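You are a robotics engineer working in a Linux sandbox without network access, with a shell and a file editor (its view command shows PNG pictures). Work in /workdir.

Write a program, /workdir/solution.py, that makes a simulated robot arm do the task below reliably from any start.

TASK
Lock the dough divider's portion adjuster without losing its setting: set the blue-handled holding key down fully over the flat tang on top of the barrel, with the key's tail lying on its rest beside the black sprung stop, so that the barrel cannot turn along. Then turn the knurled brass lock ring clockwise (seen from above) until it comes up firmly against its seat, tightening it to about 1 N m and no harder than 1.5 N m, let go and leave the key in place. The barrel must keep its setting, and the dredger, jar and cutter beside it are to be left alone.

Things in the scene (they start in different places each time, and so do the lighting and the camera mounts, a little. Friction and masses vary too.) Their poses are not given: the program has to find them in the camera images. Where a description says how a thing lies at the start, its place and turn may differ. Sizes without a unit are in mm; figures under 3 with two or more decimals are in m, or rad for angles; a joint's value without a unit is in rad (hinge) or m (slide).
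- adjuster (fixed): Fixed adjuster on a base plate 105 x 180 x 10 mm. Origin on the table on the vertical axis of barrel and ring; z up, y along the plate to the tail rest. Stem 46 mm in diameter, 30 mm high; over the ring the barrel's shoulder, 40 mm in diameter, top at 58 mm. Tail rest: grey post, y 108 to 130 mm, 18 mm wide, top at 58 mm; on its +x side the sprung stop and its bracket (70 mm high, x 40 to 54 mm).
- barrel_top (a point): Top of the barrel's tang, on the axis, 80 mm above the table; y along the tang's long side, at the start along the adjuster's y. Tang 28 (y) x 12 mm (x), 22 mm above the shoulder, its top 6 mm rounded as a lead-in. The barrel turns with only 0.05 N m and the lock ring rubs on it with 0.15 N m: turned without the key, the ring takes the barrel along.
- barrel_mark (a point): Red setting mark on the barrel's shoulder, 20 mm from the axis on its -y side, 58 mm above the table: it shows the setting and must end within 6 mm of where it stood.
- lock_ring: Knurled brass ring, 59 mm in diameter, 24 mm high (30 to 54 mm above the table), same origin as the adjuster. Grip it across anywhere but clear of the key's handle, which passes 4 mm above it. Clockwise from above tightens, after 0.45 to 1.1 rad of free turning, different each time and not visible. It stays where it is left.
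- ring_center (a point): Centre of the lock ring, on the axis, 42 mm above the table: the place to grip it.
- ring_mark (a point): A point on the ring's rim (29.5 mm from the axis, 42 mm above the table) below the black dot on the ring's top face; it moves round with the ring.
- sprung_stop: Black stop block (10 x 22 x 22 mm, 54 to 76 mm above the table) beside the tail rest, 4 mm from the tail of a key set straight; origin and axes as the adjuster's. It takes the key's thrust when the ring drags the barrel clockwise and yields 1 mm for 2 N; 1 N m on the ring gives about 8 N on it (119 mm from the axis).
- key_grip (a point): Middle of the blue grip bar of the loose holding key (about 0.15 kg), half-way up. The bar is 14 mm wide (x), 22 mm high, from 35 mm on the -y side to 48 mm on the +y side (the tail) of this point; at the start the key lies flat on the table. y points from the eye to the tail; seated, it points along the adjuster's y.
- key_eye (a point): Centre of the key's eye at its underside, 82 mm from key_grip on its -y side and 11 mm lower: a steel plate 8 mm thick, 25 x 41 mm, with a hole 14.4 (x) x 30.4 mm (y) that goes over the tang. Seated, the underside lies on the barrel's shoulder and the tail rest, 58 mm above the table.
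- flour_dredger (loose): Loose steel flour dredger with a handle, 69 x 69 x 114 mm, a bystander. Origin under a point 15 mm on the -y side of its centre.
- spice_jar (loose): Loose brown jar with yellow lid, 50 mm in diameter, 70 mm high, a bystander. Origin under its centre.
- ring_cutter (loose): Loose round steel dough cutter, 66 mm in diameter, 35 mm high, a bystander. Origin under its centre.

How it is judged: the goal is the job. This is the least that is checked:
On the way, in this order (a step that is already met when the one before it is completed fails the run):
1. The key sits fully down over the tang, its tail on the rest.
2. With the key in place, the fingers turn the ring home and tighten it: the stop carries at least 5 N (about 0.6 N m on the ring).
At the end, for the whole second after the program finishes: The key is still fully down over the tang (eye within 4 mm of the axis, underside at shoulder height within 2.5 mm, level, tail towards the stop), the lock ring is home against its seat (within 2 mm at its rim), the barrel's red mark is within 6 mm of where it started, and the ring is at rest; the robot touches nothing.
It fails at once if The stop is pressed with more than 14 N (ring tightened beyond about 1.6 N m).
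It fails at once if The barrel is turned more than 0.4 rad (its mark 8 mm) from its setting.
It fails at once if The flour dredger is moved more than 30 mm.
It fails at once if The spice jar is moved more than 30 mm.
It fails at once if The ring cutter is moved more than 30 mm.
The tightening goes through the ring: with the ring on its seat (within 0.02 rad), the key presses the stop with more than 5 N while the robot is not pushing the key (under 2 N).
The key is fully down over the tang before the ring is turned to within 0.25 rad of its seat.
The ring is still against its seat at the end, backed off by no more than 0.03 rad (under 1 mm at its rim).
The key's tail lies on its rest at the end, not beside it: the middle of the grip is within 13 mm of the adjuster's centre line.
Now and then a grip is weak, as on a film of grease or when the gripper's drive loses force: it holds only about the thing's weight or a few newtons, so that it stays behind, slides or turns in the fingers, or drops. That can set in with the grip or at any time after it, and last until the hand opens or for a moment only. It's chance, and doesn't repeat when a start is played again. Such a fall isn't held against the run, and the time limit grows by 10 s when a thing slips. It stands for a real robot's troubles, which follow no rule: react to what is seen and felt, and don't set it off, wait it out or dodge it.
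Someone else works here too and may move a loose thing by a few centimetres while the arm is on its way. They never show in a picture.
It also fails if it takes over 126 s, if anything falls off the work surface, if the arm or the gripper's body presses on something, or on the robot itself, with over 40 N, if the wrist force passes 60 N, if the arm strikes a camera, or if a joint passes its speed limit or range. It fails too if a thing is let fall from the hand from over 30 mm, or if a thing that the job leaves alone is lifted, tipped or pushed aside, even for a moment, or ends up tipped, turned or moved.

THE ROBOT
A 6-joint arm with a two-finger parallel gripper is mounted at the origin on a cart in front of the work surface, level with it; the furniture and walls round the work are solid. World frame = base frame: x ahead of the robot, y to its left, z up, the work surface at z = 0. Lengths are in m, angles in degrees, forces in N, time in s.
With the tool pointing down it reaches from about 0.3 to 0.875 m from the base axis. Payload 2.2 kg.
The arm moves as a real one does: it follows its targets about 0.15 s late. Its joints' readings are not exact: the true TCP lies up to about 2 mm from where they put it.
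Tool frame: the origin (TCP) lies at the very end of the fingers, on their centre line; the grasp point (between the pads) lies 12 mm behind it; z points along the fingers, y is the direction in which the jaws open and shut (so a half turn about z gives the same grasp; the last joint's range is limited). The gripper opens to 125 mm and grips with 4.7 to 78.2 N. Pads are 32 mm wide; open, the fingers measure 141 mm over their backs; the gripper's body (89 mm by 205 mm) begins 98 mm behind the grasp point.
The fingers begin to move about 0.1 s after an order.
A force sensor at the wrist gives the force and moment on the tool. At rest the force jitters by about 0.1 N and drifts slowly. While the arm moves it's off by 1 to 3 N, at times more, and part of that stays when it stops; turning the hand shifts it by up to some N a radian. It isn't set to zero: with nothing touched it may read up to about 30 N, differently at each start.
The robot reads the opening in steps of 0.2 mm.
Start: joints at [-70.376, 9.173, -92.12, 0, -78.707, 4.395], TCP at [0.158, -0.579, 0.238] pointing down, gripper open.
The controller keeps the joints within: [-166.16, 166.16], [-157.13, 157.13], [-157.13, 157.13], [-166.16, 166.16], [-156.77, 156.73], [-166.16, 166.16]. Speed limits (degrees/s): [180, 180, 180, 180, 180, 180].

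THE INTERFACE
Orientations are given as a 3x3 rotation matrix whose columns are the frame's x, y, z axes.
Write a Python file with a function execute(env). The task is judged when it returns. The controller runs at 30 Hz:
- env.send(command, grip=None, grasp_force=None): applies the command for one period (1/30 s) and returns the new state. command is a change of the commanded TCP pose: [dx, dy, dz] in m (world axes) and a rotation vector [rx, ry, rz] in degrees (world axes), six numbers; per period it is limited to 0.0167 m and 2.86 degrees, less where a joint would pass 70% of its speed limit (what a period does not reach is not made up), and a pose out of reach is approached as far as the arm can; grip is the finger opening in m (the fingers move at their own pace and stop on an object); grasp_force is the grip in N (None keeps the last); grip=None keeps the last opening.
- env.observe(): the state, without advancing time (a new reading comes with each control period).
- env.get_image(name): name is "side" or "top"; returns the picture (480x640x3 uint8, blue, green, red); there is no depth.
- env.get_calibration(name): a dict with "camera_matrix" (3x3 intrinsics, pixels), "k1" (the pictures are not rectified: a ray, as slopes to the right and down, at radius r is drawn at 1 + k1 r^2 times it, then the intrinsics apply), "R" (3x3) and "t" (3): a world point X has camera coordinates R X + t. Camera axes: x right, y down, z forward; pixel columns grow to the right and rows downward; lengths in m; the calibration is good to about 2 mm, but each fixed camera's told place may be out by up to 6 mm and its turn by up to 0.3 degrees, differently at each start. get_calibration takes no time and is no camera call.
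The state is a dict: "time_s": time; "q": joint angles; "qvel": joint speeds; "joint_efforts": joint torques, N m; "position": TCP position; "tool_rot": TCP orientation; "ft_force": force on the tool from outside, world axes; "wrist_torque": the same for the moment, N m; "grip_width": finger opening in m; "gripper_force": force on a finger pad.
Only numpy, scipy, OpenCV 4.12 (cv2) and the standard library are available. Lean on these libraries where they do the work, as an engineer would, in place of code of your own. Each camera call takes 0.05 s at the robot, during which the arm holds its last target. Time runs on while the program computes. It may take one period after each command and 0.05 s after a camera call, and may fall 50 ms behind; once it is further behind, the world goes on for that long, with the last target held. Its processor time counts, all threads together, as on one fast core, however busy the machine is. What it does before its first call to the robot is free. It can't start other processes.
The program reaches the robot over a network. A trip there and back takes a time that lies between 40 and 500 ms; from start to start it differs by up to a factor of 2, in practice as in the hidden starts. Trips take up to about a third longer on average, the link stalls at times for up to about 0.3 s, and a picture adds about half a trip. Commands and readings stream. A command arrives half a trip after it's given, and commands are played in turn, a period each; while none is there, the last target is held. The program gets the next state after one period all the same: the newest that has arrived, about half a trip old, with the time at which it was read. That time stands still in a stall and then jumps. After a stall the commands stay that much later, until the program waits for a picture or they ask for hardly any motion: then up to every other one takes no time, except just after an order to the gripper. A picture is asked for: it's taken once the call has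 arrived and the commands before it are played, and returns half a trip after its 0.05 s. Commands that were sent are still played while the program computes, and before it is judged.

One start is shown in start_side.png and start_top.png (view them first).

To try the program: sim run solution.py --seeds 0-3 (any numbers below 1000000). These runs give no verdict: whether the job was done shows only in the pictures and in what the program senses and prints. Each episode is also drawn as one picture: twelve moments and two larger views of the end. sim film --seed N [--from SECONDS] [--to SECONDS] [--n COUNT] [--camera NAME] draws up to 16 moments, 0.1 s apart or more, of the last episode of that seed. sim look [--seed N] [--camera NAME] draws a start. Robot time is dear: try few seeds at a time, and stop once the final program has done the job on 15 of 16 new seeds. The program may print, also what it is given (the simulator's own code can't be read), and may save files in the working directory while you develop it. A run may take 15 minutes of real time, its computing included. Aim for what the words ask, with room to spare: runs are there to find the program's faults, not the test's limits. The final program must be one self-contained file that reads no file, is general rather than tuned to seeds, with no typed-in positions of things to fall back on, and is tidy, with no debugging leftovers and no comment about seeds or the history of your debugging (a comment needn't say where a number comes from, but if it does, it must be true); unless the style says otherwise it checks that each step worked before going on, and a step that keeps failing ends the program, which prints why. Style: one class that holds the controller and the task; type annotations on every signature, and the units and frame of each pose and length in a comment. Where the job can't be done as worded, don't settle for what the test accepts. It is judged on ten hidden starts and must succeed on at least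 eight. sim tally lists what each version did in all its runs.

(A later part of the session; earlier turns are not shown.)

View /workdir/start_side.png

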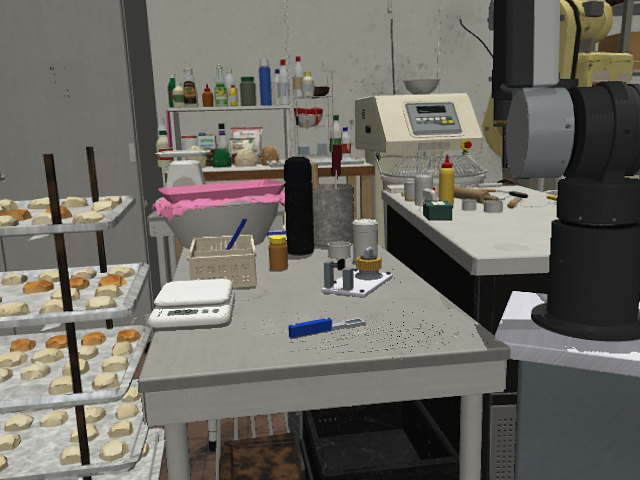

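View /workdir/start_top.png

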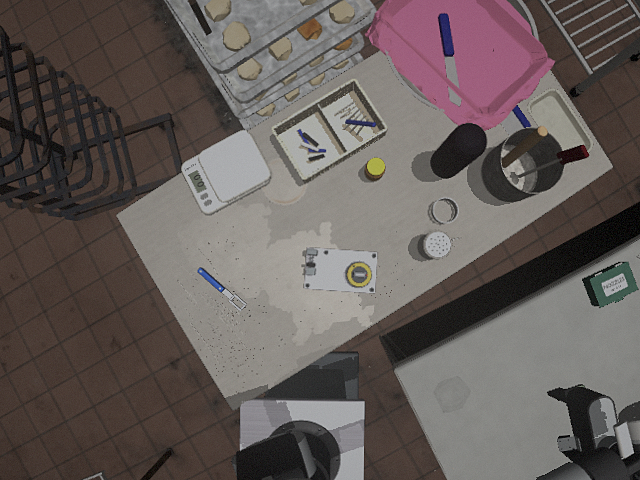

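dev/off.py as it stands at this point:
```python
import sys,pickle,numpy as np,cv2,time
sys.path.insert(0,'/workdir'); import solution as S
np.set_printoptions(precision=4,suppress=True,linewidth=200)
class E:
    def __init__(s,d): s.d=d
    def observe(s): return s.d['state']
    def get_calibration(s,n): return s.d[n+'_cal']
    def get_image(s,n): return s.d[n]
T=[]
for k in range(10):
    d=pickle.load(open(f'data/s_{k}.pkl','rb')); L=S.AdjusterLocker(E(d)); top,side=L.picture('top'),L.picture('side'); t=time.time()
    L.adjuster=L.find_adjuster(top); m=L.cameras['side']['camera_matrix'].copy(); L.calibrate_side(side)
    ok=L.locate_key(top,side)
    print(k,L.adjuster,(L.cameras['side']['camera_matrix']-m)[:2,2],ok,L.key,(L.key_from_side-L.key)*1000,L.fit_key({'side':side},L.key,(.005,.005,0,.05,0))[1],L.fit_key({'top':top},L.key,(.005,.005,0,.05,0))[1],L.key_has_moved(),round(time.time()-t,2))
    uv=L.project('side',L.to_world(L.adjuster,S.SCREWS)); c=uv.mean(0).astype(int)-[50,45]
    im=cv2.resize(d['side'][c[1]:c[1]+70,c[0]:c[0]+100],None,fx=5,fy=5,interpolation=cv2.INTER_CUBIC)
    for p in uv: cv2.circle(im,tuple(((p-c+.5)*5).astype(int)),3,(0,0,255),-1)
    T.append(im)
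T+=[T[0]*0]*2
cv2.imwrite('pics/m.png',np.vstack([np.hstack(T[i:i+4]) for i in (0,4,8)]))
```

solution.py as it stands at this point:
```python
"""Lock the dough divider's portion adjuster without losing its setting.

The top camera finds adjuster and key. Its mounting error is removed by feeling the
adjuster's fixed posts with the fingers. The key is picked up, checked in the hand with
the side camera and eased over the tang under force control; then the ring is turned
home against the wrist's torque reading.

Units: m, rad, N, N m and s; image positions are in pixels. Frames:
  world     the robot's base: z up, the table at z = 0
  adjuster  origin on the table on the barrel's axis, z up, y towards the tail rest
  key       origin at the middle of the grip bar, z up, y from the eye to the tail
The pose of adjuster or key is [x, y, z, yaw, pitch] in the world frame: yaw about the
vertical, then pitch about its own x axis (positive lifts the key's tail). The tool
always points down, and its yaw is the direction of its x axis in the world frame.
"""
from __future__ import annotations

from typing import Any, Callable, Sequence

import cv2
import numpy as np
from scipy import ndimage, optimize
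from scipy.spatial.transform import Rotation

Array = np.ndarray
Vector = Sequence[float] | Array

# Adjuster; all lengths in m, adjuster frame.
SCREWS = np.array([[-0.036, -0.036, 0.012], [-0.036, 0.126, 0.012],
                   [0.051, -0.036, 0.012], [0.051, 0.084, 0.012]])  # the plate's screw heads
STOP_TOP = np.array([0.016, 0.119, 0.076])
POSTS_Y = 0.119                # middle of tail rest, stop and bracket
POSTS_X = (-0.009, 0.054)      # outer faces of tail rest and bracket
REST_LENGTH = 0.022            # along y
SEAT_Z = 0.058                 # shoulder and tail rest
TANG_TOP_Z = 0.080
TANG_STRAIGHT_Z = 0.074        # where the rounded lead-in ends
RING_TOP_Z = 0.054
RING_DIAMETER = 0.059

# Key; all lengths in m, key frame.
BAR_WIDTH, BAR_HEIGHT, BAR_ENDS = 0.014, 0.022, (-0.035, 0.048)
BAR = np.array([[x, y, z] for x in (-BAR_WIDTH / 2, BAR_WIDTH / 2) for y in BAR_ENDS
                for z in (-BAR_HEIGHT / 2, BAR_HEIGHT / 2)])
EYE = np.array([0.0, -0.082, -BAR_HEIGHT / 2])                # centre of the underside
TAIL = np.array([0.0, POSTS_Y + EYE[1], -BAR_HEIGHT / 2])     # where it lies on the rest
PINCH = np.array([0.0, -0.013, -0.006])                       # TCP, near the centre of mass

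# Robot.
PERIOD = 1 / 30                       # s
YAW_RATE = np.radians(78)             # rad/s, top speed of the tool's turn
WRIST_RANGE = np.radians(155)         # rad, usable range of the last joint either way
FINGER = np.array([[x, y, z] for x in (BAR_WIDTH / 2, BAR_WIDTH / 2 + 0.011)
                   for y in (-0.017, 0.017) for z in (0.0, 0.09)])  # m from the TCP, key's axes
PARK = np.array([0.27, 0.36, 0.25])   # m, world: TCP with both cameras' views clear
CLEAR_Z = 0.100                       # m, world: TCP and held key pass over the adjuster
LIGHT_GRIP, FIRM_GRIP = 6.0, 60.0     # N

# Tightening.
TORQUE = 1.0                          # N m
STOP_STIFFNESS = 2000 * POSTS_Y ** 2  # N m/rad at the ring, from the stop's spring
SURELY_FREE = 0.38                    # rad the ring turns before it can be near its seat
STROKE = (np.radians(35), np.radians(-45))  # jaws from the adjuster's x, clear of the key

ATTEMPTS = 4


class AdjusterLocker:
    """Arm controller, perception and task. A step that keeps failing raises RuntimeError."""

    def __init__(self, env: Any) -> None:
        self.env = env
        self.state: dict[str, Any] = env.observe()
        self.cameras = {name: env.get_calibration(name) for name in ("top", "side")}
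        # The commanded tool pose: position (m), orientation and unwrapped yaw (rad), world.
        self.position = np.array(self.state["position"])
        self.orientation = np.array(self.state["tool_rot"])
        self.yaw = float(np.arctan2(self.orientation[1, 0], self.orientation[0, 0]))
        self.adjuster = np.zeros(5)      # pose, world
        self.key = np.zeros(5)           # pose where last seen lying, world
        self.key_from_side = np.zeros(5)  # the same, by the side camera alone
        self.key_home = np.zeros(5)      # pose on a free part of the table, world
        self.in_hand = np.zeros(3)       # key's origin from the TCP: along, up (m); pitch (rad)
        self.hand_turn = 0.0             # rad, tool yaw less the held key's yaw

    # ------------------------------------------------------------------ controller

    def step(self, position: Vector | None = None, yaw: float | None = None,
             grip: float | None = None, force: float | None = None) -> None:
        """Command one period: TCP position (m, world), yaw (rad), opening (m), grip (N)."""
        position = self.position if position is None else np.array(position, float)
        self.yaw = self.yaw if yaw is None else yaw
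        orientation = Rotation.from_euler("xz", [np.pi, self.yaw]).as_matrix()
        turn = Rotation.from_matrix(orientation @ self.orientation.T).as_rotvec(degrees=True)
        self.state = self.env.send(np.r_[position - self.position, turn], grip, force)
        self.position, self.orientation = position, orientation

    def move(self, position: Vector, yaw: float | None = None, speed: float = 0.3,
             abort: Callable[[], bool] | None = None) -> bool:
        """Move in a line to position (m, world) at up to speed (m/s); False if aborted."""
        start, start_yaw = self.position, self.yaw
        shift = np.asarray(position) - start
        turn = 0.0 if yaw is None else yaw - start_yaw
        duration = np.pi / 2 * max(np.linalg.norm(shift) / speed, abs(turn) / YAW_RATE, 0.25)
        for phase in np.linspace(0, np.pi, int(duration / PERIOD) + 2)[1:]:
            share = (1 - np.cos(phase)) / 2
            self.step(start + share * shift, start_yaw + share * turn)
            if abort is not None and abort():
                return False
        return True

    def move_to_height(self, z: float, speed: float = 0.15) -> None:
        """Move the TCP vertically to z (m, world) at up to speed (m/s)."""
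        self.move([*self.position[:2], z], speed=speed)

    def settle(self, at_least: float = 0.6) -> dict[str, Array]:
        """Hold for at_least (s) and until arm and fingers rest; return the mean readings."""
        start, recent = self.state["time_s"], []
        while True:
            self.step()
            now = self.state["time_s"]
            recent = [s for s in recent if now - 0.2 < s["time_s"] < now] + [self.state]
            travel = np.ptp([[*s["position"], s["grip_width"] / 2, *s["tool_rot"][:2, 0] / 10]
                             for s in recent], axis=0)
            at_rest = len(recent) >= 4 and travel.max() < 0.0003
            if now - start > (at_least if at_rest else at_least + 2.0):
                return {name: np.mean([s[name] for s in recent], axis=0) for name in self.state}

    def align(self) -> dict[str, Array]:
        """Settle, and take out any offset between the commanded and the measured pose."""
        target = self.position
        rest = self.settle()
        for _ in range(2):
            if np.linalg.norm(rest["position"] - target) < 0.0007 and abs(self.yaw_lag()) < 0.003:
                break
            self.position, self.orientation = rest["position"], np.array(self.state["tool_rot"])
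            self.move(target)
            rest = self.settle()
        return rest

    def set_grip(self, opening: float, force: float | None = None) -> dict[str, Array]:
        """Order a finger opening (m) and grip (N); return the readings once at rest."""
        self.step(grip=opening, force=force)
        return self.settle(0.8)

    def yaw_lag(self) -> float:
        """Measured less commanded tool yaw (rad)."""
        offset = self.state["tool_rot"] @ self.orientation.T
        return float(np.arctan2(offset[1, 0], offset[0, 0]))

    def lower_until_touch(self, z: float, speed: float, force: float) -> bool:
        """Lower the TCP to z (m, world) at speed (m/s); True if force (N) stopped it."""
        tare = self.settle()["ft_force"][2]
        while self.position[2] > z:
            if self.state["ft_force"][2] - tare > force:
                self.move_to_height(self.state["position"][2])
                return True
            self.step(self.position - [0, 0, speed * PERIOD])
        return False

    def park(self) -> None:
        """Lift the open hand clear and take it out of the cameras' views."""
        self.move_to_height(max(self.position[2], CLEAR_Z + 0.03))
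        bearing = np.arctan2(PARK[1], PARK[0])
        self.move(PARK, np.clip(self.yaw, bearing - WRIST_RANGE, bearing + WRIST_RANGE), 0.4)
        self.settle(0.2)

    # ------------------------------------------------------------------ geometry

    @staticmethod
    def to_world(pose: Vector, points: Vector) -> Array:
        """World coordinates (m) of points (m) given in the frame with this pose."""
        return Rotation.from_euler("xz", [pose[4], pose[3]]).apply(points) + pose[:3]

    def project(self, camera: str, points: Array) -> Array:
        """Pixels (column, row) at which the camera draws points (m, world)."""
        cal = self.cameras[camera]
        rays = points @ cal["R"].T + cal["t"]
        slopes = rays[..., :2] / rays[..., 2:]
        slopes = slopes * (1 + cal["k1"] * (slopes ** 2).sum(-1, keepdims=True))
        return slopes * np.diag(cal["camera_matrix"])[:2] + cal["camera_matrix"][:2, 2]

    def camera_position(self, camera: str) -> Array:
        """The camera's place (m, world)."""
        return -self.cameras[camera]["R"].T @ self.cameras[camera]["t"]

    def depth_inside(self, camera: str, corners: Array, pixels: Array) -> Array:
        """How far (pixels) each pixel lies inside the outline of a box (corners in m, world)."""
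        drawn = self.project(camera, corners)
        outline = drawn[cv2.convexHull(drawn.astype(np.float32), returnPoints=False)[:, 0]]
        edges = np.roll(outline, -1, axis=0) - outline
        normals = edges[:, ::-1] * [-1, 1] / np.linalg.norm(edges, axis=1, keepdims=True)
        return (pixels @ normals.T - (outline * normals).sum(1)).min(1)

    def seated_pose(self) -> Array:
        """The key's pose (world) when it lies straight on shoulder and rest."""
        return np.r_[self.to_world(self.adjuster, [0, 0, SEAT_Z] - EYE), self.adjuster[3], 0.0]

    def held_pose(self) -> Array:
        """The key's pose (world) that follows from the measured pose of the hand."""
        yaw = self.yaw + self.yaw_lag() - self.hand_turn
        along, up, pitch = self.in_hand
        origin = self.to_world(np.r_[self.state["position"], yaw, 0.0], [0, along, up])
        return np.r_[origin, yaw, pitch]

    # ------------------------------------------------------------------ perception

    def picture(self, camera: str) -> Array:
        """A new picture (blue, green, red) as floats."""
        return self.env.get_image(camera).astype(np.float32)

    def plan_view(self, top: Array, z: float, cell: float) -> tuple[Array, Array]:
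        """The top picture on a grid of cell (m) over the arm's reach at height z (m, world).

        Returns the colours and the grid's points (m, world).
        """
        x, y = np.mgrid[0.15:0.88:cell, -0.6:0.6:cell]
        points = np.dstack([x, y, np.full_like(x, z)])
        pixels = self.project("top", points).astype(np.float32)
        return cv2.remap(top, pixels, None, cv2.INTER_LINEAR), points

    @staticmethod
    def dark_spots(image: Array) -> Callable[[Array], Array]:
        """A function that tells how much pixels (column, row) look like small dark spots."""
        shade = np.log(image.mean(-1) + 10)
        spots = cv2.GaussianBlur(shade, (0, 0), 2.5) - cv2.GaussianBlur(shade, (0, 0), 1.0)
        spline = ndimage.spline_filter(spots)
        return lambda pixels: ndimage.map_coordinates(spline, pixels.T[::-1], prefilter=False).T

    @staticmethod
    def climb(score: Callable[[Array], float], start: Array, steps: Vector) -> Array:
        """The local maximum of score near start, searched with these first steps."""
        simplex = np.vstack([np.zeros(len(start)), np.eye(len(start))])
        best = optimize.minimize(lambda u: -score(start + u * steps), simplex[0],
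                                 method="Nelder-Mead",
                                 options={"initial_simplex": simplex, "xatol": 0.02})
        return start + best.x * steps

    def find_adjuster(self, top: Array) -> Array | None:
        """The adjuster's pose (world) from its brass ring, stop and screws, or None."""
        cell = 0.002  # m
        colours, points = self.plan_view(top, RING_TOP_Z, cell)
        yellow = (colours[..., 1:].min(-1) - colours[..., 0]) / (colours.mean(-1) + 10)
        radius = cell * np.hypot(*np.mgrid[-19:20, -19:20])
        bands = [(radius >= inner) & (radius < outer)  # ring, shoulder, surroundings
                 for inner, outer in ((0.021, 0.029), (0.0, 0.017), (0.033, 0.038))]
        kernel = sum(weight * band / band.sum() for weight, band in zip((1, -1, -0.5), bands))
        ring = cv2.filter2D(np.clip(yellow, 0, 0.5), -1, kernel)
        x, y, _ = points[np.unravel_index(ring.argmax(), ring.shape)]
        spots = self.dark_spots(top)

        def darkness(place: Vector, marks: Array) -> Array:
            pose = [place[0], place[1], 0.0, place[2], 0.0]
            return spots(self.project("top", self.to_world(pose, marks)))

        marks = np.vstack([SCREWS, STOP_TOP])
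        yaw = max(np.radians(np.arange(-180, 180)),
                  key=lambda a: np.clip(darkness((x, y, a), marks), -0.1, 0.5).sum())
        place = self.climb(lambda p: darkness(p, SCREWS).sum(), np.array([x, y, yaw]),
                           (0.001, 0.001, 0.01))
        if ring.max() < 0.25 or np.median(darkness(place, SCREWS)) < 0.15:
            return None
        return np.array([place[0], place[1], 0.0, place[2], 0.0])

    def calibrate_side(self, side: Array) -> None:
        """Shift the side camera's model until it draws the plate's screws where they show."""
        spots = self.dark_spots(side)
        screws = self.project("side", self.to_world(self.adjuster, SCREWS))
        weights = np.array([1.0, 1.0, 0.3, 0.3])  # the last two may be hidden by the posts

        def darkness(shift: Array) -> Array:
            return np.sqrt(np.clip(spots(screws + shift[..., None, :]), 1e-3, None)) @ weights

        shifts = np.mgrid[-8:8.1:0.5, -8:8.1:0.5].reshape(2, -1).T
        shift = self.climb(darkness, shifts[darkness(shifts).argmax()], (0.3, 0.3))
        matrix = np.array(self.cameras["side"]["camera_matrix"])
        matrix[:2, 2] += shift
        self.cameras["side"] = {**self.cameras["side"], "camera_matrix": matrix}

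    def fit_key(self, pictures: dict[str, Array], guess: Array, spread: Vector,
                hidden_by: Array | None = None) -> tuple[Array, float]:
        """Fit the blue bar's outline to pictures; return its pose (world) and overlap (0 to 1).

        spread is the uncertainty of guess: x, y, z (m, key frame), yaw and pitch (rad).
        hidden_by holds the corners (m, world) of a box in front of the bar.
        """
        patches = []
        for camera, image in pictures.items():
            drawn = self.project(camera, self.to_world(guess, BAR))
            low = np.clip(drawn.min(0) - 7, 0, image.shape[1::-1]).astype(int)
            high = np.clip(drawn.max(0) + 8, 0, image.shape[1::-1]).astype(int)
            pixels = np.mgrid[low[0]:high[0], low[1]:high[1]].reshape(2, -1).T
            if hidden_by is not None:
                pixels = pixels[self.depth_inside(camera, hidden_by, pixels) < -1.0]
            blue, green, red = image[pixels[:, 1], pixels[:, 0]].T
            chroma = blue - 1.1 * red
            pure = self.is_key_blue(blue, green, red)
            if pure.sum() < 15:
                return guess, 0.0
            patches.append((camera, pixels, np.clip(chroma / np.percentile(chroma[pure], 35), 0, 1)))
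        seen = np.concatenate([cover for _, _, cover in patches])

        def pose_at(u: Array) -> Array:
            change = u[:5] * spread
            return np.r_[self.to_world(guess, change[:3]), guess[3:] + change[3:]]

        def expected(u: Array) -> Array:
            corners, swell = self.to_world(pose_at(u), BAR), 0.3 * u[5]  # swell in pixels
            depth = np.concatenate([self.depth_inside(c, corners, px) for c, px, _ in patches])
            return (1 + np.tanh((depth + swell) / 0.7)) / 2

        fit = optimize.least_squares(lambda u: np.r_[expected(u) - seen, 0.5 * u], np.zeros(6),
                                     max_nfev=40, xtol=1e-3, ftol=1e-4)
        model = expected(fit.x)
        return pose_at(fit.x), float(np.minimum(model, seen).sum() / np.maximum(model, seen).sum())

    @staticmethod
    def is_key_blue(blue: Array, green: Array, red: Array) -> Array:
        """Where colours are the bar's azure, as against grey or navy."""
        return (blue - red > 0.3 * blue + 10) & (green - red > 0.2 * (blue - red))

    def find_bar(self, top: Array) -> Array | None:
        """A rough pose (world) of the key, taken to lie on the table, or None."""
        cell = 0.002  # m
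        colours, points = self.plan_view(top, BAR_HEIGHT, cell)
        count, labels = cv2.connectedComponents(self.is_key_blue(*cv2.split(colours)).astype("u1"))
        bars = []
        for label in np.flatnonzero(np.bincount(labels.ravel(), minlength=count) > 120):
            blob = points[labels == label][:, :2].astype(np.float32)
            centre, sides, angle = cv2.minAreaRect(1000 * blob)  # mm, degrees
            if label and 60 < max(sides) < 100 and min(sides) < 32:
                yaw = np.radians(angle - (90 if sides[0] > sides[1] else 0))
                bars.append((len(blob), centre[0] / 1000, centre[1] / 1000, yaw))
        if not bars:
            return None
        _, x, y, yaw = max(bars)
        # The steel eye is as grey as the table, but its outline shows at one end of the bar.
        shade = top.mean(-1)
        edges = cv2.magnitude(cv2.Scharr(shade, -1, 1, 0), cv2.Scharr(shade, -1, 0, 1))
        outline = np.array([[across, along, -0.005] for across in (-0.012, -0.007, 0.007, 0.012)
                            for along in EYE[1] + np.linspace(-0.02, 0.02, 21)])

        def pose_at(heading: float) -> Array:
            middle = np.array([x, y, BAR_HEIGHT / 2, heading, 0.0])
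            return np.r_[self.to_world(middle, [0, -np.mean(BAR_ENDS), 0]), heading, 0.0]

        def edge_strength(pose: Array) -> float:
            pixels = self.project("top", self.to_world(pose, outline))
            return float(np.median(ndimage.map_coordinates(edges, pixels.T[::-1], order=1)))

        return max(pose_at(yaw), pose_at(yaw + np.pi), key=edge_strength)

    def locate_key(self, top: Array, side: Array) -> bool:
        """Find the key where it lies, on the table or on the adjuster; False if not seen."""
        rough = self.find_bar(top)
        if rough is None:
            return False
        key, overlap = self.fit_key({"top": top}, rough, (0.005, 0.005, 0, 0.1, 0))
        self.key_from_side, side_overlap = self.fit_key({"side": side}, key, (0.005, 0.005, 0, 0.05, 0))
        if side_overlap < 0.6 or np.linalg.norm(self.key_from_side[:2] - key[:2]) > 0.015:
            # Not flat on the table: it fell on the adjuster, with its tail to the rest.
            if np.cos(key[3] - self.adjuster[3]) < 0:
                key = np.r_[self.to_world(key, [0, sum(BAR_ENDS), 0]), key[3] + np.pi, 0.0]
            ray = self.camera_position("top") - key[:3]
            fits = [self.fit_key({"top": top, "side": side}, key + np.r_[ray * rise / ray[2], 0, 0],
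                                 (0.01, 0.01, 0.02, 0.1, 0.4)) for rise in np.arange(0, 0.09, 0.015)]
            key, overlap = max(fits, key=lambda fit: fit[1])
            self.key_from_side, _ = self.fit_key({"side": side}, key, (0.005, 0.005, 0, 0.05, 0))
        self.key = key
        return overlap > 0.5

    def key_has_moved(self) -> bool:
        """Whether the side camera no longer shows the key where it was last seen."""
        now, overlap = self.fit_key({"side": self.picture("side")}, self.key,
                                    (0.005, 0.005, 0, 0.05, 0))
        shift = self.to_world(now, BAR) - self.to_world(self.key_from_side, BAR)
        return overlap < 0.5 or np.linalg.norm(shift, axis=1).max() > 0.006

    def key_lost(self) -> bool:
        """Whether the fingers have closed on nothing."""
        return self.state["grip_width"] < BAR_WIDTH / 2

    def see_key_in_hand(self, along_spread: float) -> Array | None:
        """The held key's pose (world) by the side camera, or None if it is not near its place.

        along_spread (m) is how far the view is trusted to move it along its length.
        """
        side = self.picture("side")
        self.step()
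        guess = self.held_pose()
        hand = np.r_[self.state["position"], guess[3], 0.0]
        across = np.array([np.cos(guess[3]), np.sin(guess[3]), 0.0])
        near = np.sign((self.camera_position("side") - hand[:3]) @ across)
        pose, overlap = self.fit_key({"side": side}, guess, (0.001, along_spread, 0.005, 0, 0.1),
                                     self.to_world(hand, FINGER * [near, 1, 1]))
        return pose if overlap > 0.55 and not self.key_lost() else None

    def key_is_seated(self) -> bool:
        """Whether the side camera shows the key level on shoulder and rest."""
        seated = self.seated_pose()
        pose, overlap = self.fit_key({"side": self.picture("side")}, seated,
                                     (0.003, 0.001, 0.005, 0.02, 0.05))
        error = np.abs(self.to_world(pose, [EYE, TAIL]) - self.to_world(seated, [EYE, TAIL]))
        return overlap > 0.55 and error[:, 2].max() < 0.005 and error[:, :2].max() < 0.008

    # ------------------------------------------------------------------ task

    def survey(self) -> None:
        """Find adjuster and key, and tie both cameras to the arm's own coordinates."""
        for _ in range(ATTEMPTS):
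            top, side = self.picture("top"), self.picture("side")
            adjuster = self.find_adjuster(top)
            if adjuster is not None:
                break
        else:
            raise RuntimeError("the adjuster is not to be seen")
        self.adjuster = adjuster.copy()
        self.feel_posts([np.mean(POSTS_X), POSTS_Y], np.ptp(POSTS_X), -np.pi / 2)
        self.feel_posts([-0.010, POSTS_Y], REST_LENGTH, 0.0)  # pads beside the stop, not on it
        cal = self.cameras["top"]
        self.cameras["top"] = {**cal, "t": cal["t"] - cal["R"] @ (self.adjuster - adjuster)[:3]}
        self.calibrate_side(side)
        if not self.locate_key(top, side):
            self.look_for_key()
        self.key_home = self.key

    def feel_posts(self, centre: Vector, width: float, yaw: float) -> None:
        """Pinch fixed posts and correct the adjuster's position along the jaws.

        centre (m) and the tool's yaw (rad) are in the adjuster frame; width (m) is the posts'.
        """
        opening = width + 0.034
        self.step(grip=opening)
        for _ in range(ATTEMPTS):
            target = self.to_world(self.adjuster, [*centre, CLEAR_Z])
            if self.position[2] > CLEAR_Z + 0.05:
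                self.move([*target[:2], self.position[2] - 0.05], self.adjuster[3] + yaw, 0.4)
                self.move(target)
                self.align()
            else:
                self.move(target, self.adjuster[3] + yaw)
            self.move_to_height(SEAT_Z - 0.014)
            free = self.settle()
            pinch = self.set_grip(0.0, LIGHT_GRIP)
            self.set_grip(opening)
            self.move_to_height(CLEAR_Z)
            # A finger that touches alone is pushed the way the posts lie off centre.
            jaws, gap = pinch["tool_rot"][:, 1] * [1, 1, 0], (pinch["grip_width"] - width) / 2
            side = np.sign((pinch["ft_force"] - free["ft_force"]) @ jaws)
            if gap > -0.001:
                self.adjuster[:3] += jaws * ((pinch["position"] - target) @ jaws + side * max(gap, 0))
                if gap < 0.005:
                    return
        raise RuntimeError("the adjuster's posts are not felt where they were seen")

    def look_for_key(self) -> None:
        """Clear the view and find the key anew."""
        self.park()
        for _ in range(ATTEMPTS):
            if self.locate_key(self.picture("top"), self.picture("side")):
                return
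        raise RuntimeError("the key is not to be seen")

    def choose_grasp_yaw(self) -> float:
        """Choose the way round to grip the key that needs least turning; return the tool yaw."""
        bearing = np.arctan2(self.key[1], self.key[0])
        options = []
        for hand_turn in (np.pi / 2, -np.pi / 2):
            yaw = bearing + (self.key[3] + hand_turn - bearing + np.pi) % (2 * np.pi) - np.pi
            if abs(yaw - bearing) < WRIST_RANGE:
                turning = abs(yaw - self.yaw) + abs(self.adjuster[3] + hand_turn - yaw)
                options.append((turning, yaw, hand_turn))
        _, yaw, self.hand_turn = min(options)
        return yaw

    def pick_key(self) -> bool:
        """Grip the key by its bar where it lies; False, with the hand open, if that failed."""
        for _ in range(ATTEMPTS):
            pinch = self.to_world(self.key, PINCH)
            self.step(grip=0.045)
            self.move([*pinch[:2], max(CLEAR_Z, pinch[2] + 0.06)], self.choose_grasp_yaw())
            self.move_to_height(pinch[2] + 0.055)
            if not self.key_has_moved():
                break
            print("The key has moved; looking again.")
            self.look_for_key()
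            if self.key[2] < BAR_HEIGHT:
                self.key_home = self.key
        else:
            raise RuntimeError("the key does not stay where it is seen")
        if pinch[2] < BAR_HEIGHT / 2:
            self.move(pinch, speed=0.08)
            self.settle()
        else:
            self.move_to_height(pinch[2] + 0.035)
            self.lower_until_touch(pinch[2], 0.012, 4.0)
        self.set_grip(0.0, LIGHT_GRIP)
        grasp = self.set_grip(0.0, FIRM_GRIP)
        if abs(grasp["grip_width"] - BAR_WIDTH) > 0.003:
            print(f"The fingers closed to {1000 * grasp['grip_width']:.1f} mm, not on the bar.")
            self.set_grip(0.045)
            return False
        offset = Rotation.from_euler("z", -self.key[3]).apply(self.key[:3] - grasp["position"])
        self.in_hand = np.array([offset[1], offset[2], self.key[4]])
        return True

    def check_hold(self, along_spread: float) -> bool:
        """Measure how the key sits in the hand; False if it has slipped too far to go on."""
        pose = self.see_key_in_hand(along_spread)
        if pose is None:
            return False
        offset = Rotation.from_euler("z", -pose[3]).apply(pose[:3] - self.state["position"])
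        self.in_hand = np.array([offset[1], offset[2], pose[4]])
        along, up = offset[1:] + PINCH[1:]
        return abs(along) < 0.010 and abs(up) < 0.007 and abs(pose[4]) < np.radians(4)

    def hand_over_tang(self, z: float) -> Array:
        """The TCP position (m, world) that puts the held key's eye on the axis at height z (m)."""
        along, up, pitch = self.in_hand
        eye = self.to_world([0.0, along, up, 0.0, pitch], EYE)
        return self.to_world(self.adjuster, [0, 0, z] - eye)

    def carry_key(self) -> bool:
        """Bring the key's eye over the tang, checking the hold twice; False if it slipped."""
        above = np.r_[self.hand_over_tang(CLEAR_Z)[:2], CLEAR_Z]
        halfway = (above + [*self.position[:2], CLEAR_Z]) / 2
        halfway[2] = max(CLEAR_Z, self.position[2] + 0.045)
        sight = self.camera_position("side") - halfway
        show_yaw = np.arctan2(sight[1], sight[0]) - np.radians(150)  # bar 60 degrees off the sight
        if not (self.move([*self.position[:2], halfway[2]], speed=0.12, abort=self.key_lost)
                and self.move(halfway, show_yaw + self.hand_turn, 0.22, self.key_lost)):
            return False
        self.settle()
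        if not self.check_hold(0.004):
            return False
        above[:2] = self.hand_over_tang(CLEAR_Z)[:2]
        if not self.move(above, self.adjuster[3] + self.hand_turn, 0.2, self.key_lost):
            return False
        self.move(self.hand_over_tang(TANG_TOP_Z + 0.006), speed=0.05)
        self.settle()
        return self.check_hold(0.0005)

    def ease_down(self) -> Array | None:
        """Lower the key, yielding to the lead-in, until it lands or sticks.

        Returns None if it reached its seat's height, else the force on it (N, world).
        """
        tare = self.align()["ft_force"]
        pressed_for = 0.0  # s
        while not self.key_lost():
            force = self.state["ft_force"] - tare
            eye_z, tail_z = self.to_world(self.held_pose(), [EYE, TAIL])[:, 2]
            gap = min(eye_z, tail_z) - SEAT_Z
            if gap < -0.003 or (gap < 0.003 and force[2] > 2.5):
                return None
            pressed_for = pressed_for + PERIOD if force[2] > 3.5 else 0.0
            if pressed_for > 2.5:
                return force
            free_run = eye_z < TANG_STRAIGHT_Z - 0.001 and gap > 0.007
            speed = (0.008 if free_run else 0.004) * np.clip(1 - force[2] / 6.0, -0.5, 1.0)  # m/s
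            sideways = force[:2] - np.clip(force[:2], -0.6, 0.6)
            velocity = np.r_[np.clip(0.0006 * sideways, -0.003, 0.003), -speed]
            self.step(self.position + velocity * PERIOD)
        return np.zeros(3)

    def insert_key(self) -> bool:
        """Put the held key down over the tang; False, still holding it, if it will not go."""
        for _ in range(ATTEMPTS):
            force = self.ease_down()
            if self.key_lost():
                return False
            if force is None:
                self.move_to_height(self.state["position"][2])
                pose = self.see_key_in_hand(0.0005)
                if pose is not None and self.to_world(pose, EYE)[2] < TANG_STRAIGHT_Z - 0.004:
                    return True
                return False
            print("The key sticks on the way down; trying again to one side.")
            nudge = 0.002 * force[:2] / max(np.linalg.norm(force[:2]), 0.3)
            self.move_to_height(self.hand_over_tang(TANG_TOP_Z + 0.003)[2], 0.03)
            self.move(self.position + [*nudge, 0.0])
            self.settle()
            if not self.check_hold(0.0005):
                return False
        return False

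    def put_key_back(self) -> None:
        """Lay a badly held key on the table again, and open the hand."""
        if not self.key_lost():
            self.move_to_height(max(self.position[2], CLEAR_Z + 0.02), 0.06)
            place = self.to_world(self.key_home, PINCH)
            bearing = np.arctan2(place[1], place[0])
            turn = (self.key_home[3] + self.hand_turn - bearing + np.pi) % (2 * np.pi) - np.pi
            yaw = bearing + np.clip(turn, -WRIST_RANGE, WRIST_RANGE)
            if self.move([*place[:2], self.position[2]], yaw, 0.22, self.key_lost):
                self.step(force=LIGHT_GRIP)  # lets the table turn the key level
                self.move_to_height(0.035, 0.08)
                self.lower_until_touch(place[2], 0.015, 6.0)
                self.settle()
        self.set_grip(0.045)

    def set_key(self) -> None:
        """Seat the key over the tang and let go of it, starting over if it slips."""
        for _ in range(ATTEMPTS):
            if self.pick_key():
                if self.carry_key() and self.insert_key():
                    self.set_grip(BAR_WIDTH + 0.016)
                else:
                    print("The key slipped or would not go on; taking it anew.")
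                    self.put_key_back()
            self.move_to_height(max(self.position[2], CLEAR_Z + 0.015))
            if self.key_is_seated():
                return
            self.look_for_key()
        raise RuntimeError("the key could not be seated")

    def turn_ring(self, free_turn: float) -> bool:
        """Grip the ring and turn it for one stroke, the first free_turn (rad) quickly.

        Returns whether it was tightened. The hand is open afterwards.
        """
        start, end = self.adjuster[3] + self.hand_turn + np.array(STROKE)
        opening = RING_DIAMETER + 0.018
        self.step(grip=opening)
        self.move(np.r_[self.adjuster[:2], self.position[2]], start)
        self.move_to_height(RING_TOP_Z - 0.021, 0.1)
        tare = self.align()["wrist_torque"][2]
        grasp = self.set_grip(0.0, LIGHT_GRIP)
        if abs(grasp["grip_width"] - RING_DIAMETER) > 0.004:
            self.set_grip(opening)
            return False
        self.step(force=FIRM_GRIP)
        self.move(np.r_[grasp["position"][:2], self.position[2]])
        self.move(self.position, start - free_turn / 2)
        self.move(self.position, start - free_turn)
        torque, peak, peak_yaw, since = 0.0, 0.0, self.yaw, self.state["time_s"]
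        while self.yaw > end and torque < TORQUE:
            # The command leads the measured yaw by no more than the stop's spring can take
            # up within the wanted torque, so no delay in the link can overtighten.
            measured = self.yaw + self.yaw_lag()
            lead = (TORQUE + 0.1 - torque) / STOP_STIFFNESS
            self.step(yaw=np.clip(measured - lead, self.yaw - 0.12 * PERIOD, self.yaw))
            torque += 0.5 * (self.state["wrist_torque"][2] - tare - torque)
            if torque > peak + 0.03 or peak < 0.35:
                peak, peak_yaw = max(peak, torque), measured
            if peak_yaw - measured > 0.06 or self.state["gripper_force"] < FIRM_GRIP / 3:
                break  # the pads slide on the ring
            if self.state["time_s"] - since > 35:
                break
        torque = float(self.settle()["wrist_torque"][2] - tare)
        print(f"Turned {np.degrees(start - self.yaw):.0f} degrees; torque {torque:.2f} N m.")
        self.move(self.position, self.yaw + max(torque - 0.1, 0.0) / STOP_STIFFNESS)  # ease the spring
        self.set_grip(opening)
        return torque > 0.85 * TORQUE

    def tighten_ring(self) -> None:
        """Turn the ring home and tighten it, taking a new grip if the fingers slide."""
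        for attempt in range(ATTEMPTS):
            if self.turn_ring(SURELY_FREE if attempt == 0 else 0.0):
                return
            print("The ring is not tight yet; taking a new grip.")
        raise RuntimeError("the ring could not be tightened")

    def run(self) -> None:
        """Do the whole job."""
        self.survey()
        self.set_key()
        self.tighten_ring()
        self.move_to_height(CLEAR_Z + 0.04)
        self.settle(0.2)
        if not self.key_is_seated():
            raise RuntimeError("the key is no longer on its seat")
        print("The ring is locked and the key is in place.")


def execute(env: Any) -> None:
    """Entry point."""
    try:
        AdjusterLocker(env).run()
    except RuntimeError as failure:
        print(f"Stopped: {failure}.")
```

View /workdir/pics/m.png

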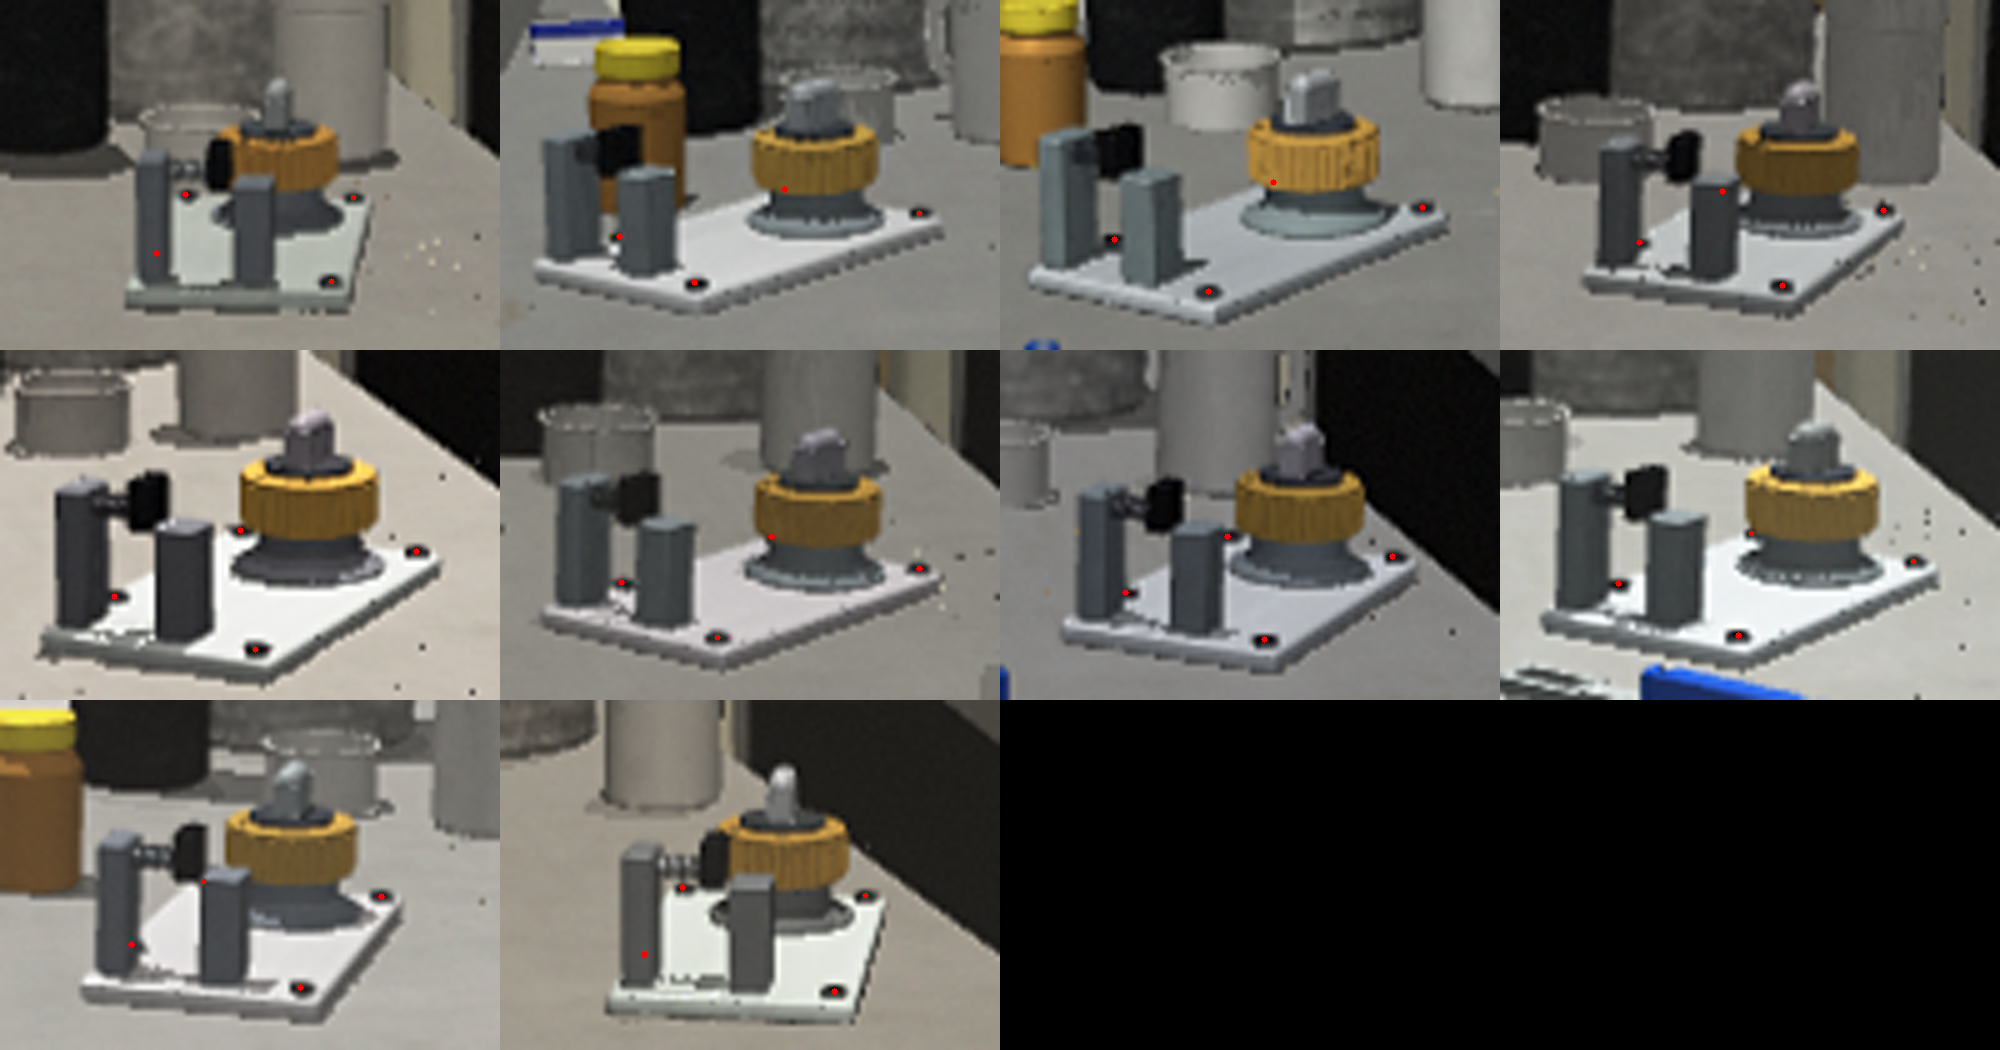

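```bash
cd /workdir; cat > dev/wrap.py <<'E'

import pickle as _pk
np.set_printoptions(precision=4,suppress=True,linewidth=200)
class Dev(AdjusterLocker):
    log=None
    def __init__(s,env):
        super().__init__(env); s.log=[]; s.pics=[]; s.tag=''; s.fits=[]
    def step(s,*a,**k):
        super().step(*a,**k); s.log.append(dict(s.state,cp=s.position,cy=s.yaw,lag=s.yaw_lag(),tag=s.tag))
    def picture(s,c):
        p=super().picture(c); s.pics.append((s.state['time_s'],c,p.astype('u1'))); return p
    def fit_key(s,pics,guess,spread,hidden_by=None):
        r=super().fit_key(pics,guess,spread,hidden_by); d=r[0]-guess; d[:3]=Rotation.from_euler('z',-guess[3]).apply(d[:3])*1000; d[3:]=np.degrees(d[3:])
        print('   fit',s.tag,list(pics),d.round(1),round(r[1],2))
        for c in pics: s.fits.append((s.tag,pics[c].astype('u1'),s.project(c,s.to_world(r[0],BAR))))
        return r
def _w(n):
    f=getattr(AdjusterLocker,n)
    def g(s,*a,**k):
        old=s.tag; s.tag=n; t=s.state['time_s']; a0=s.adjuster.copy(); r=f(s,*a,**k)
        x=''
        if n=='feel_posts': x=(s.adjuster-a0)[:2]*1000
        if n in('pick_key','check_hold'): x=s.in_hand*[1000,1000,57.3]
        if n=='survey': x=(s.adjuster,s.key)
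        if n=='ease_down':
            L=[l for l in s.log if l['time_s']>t+.6]; F=np.array([l['ft_force'] for l in L]); F=F-F[0]
            x=('eye',(Rotation.from_euler('z',-s.adjuster[3]).apply(s.to_world(s.held_pose(),EYE)-s.adjuster[:3])*1000).round(1),'Flat',np.linalg.norm(F[:,:2],axis=1).max().round(1),'Fz',F[:,2].max().round(1))
        print(f'{t:.1f}-{s.state["time_s"]:.1f}',n,r,x); s.tag=old; return r
    setattr(Dev,n,g)
for _n in 'survey feel_posts look_for_key pick_key carry_key check_hold ease_down insert_key put_key_back key_is_seated turn_ring'.split(): _w(_n)
#INJECT
def execute(env):
    d=Dev(env)
    try: d.run()
    except RuntimeError as e: print('Stopped',e)
    finally:
        if d.state['time_s']<115:
            d.park(); d.picture('top'); d.picture('side')
        n='%d_%d'%(d.adjuster[0]*1000,-d.adjuster[1]*1000); print('log',n)
        _pk.dump((d.log,d.pics,d.fits,d.cameras,d.adjuster),open(f'/workdir/data/r_{n}.pkl','wb'))
E
cat > dev/go.sh <<'E'
cd /workdir; cat solution.py dev/wrap.py $2 > dev/d.py; sim run dev/d.py --seeds $1
E
python3 - <<'E'
s=open('/workdir/solution.py').read()
s=s.replace("""        screws = self.project("side", self.to_world(self.adjuster, SCREWS))
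        weights = np.array([1.0, 1.0, 0.3, 0.3])  # the last two may be hidden by the posts
""","""        screws = self.project("side", self.to_world(self.adjuster, SCREWS[:2]))  # never hidden
""").replace("1e-3, None)) @ weights","1e-3, None)).sum(-1)")
open('/workdir/solution.py','w').write(s)
E
python3 dev/off.py | cut -c1-70; sh dev/go.sh 0
```

```text
0 [ 0.5481 -0.1995  0.      0.2699  0.    ] [ 0.081  -1.0288] True [0.
1 [ 0.5847 -0.1338  0.     -0.2931  0.    ] [0.9922 4.149 ] True [0.54
2 [ 0.5512 -0.0818  0.     -0.245   0.    ] [-1.0405  2.6778] True [0.
3 [ 0.5371 -0.2092  0.      0.0532  0.    ] [-0.6998 -2.136 ] True [0.
4 [ 0.4358 -0.0601  0.     -0.1315  0.    ] [-0.4248  0.0545] True [0.
5 [ 0.4923 -0.1355  0.     -0.2546  0.    ] [-3.2    1.759] True [ 0.5
6 [ 0.4422 -0.1792  0.     -0.0726  0.    ] [-0.1453 -0.1351] True [0.
7 [ 0.4663 -0.1323  0.     -0.159   0.    ] [-0.892  -0.0987] True [0.
8 [ 0.5593 -0.0958  0.      0.1655  0.    ] [-0.0635  5.2954] True [0.
9 [ 0.4202 -0.1342  0.      0.1736  0.    ] [ 0.5873 -2.9372] True [0.
seed 0: ran (106.31 s, 0.18 s of it while the program computed)
  peaks (forces smoothed over 0.04 s; joint_speed as a share of its limit): {'wrist_N': 12.1, 'joint_speed': 0.48}
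  printed:
    0.0-10.7 feel_posts None [-2.2025  0.6641]
    10.7-16.4 feel_posts None [-0.2875 -0.9563]
       fit survey ['top'] [-0.8 -2.7  0.   0.2  0. ] 0.83
       fit survey ['side'] [ 3.7 -1.3  0.   0.9  0. ] 0.86
    0.0-16.4 survey None (array([ 0.5822, -0.134 ,  0.    , -0.2931,  0.    ]), array([0.5428, 0.2991, 0.011 , 3.2455, 0.    ]))
       fit pick_key ['side'] [ 4.1 -1.9  0.   0.3  0. ] 0.87
    16.4-22.7 pick_key True [12.9591  6.2236  0.    ]
    22.7-23.6 carry_key False 
    The key slipped or would not go on; taking it anew.
    23.6-24.6 put_key_back None 
       fit key_is_seated ['side'] [0. 0. 0. 0. 0.] 0.0
    25.0-25.0 key_is_seated False 
       fit look_for_key ['top'] [-0.9 -2.6  0.   0.2  0. ] 0.83
       fit look_for_key ['side'] [ 3.8 -1.   0.   1.2  0. ] 0.86
    25.0-28.3 look_for_key None 
       fit pick_key ['side'] [ 4.3 -1.7  0.   0.7  0. ] 0.87
    28.3-35.8 pick_key True [12.9501  6.2076  0.    ]
       fit check_hold ['side'] [ 0.  -0.3 -0.9  0.  -0.1] 0.91
    40.7-41.3 check_hold True [12.6715  5.3205 -0.1025]
       fit check_hold ['side'] [ 0.3  0.1  0.3  0.  -0.2] 0.77
    43.9-44.5 check_hold True [12.7268  5.6406 -0.2701]
    35.8-44.5 carry_key True 
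    44.5-51.9 ease_down None ('eye', array([ 0.3, -0.1, 57.8]), 'Flat', np.float64(0.6), 'Fz', np.float64(3.0))
       fit insert_key ['side'] [ 0.7  0.2  0.   0.  -0.5] 0.92
    44.5-52.9 insert_key True 
       fit key_is_seated ['side'] [ 1.9  0.2 -0.8  0.  -0.6] 0.93
    54.5-54.5 key_is_seated True 
    Turned 44 degrees; torque 0.88 N m.
    54.5-97.2 turn_ring True 
       fit key_is_seated ['side'] [ 3.   0.3  0.  -0.5 -1. ] 0.92
    99.4-99.4 key_is_seated True 
    The ring is locked and the key is in place.
    log 582_134
seed 0 drawn, picture: /workdir/pics/film_12_0.png
1 run
```

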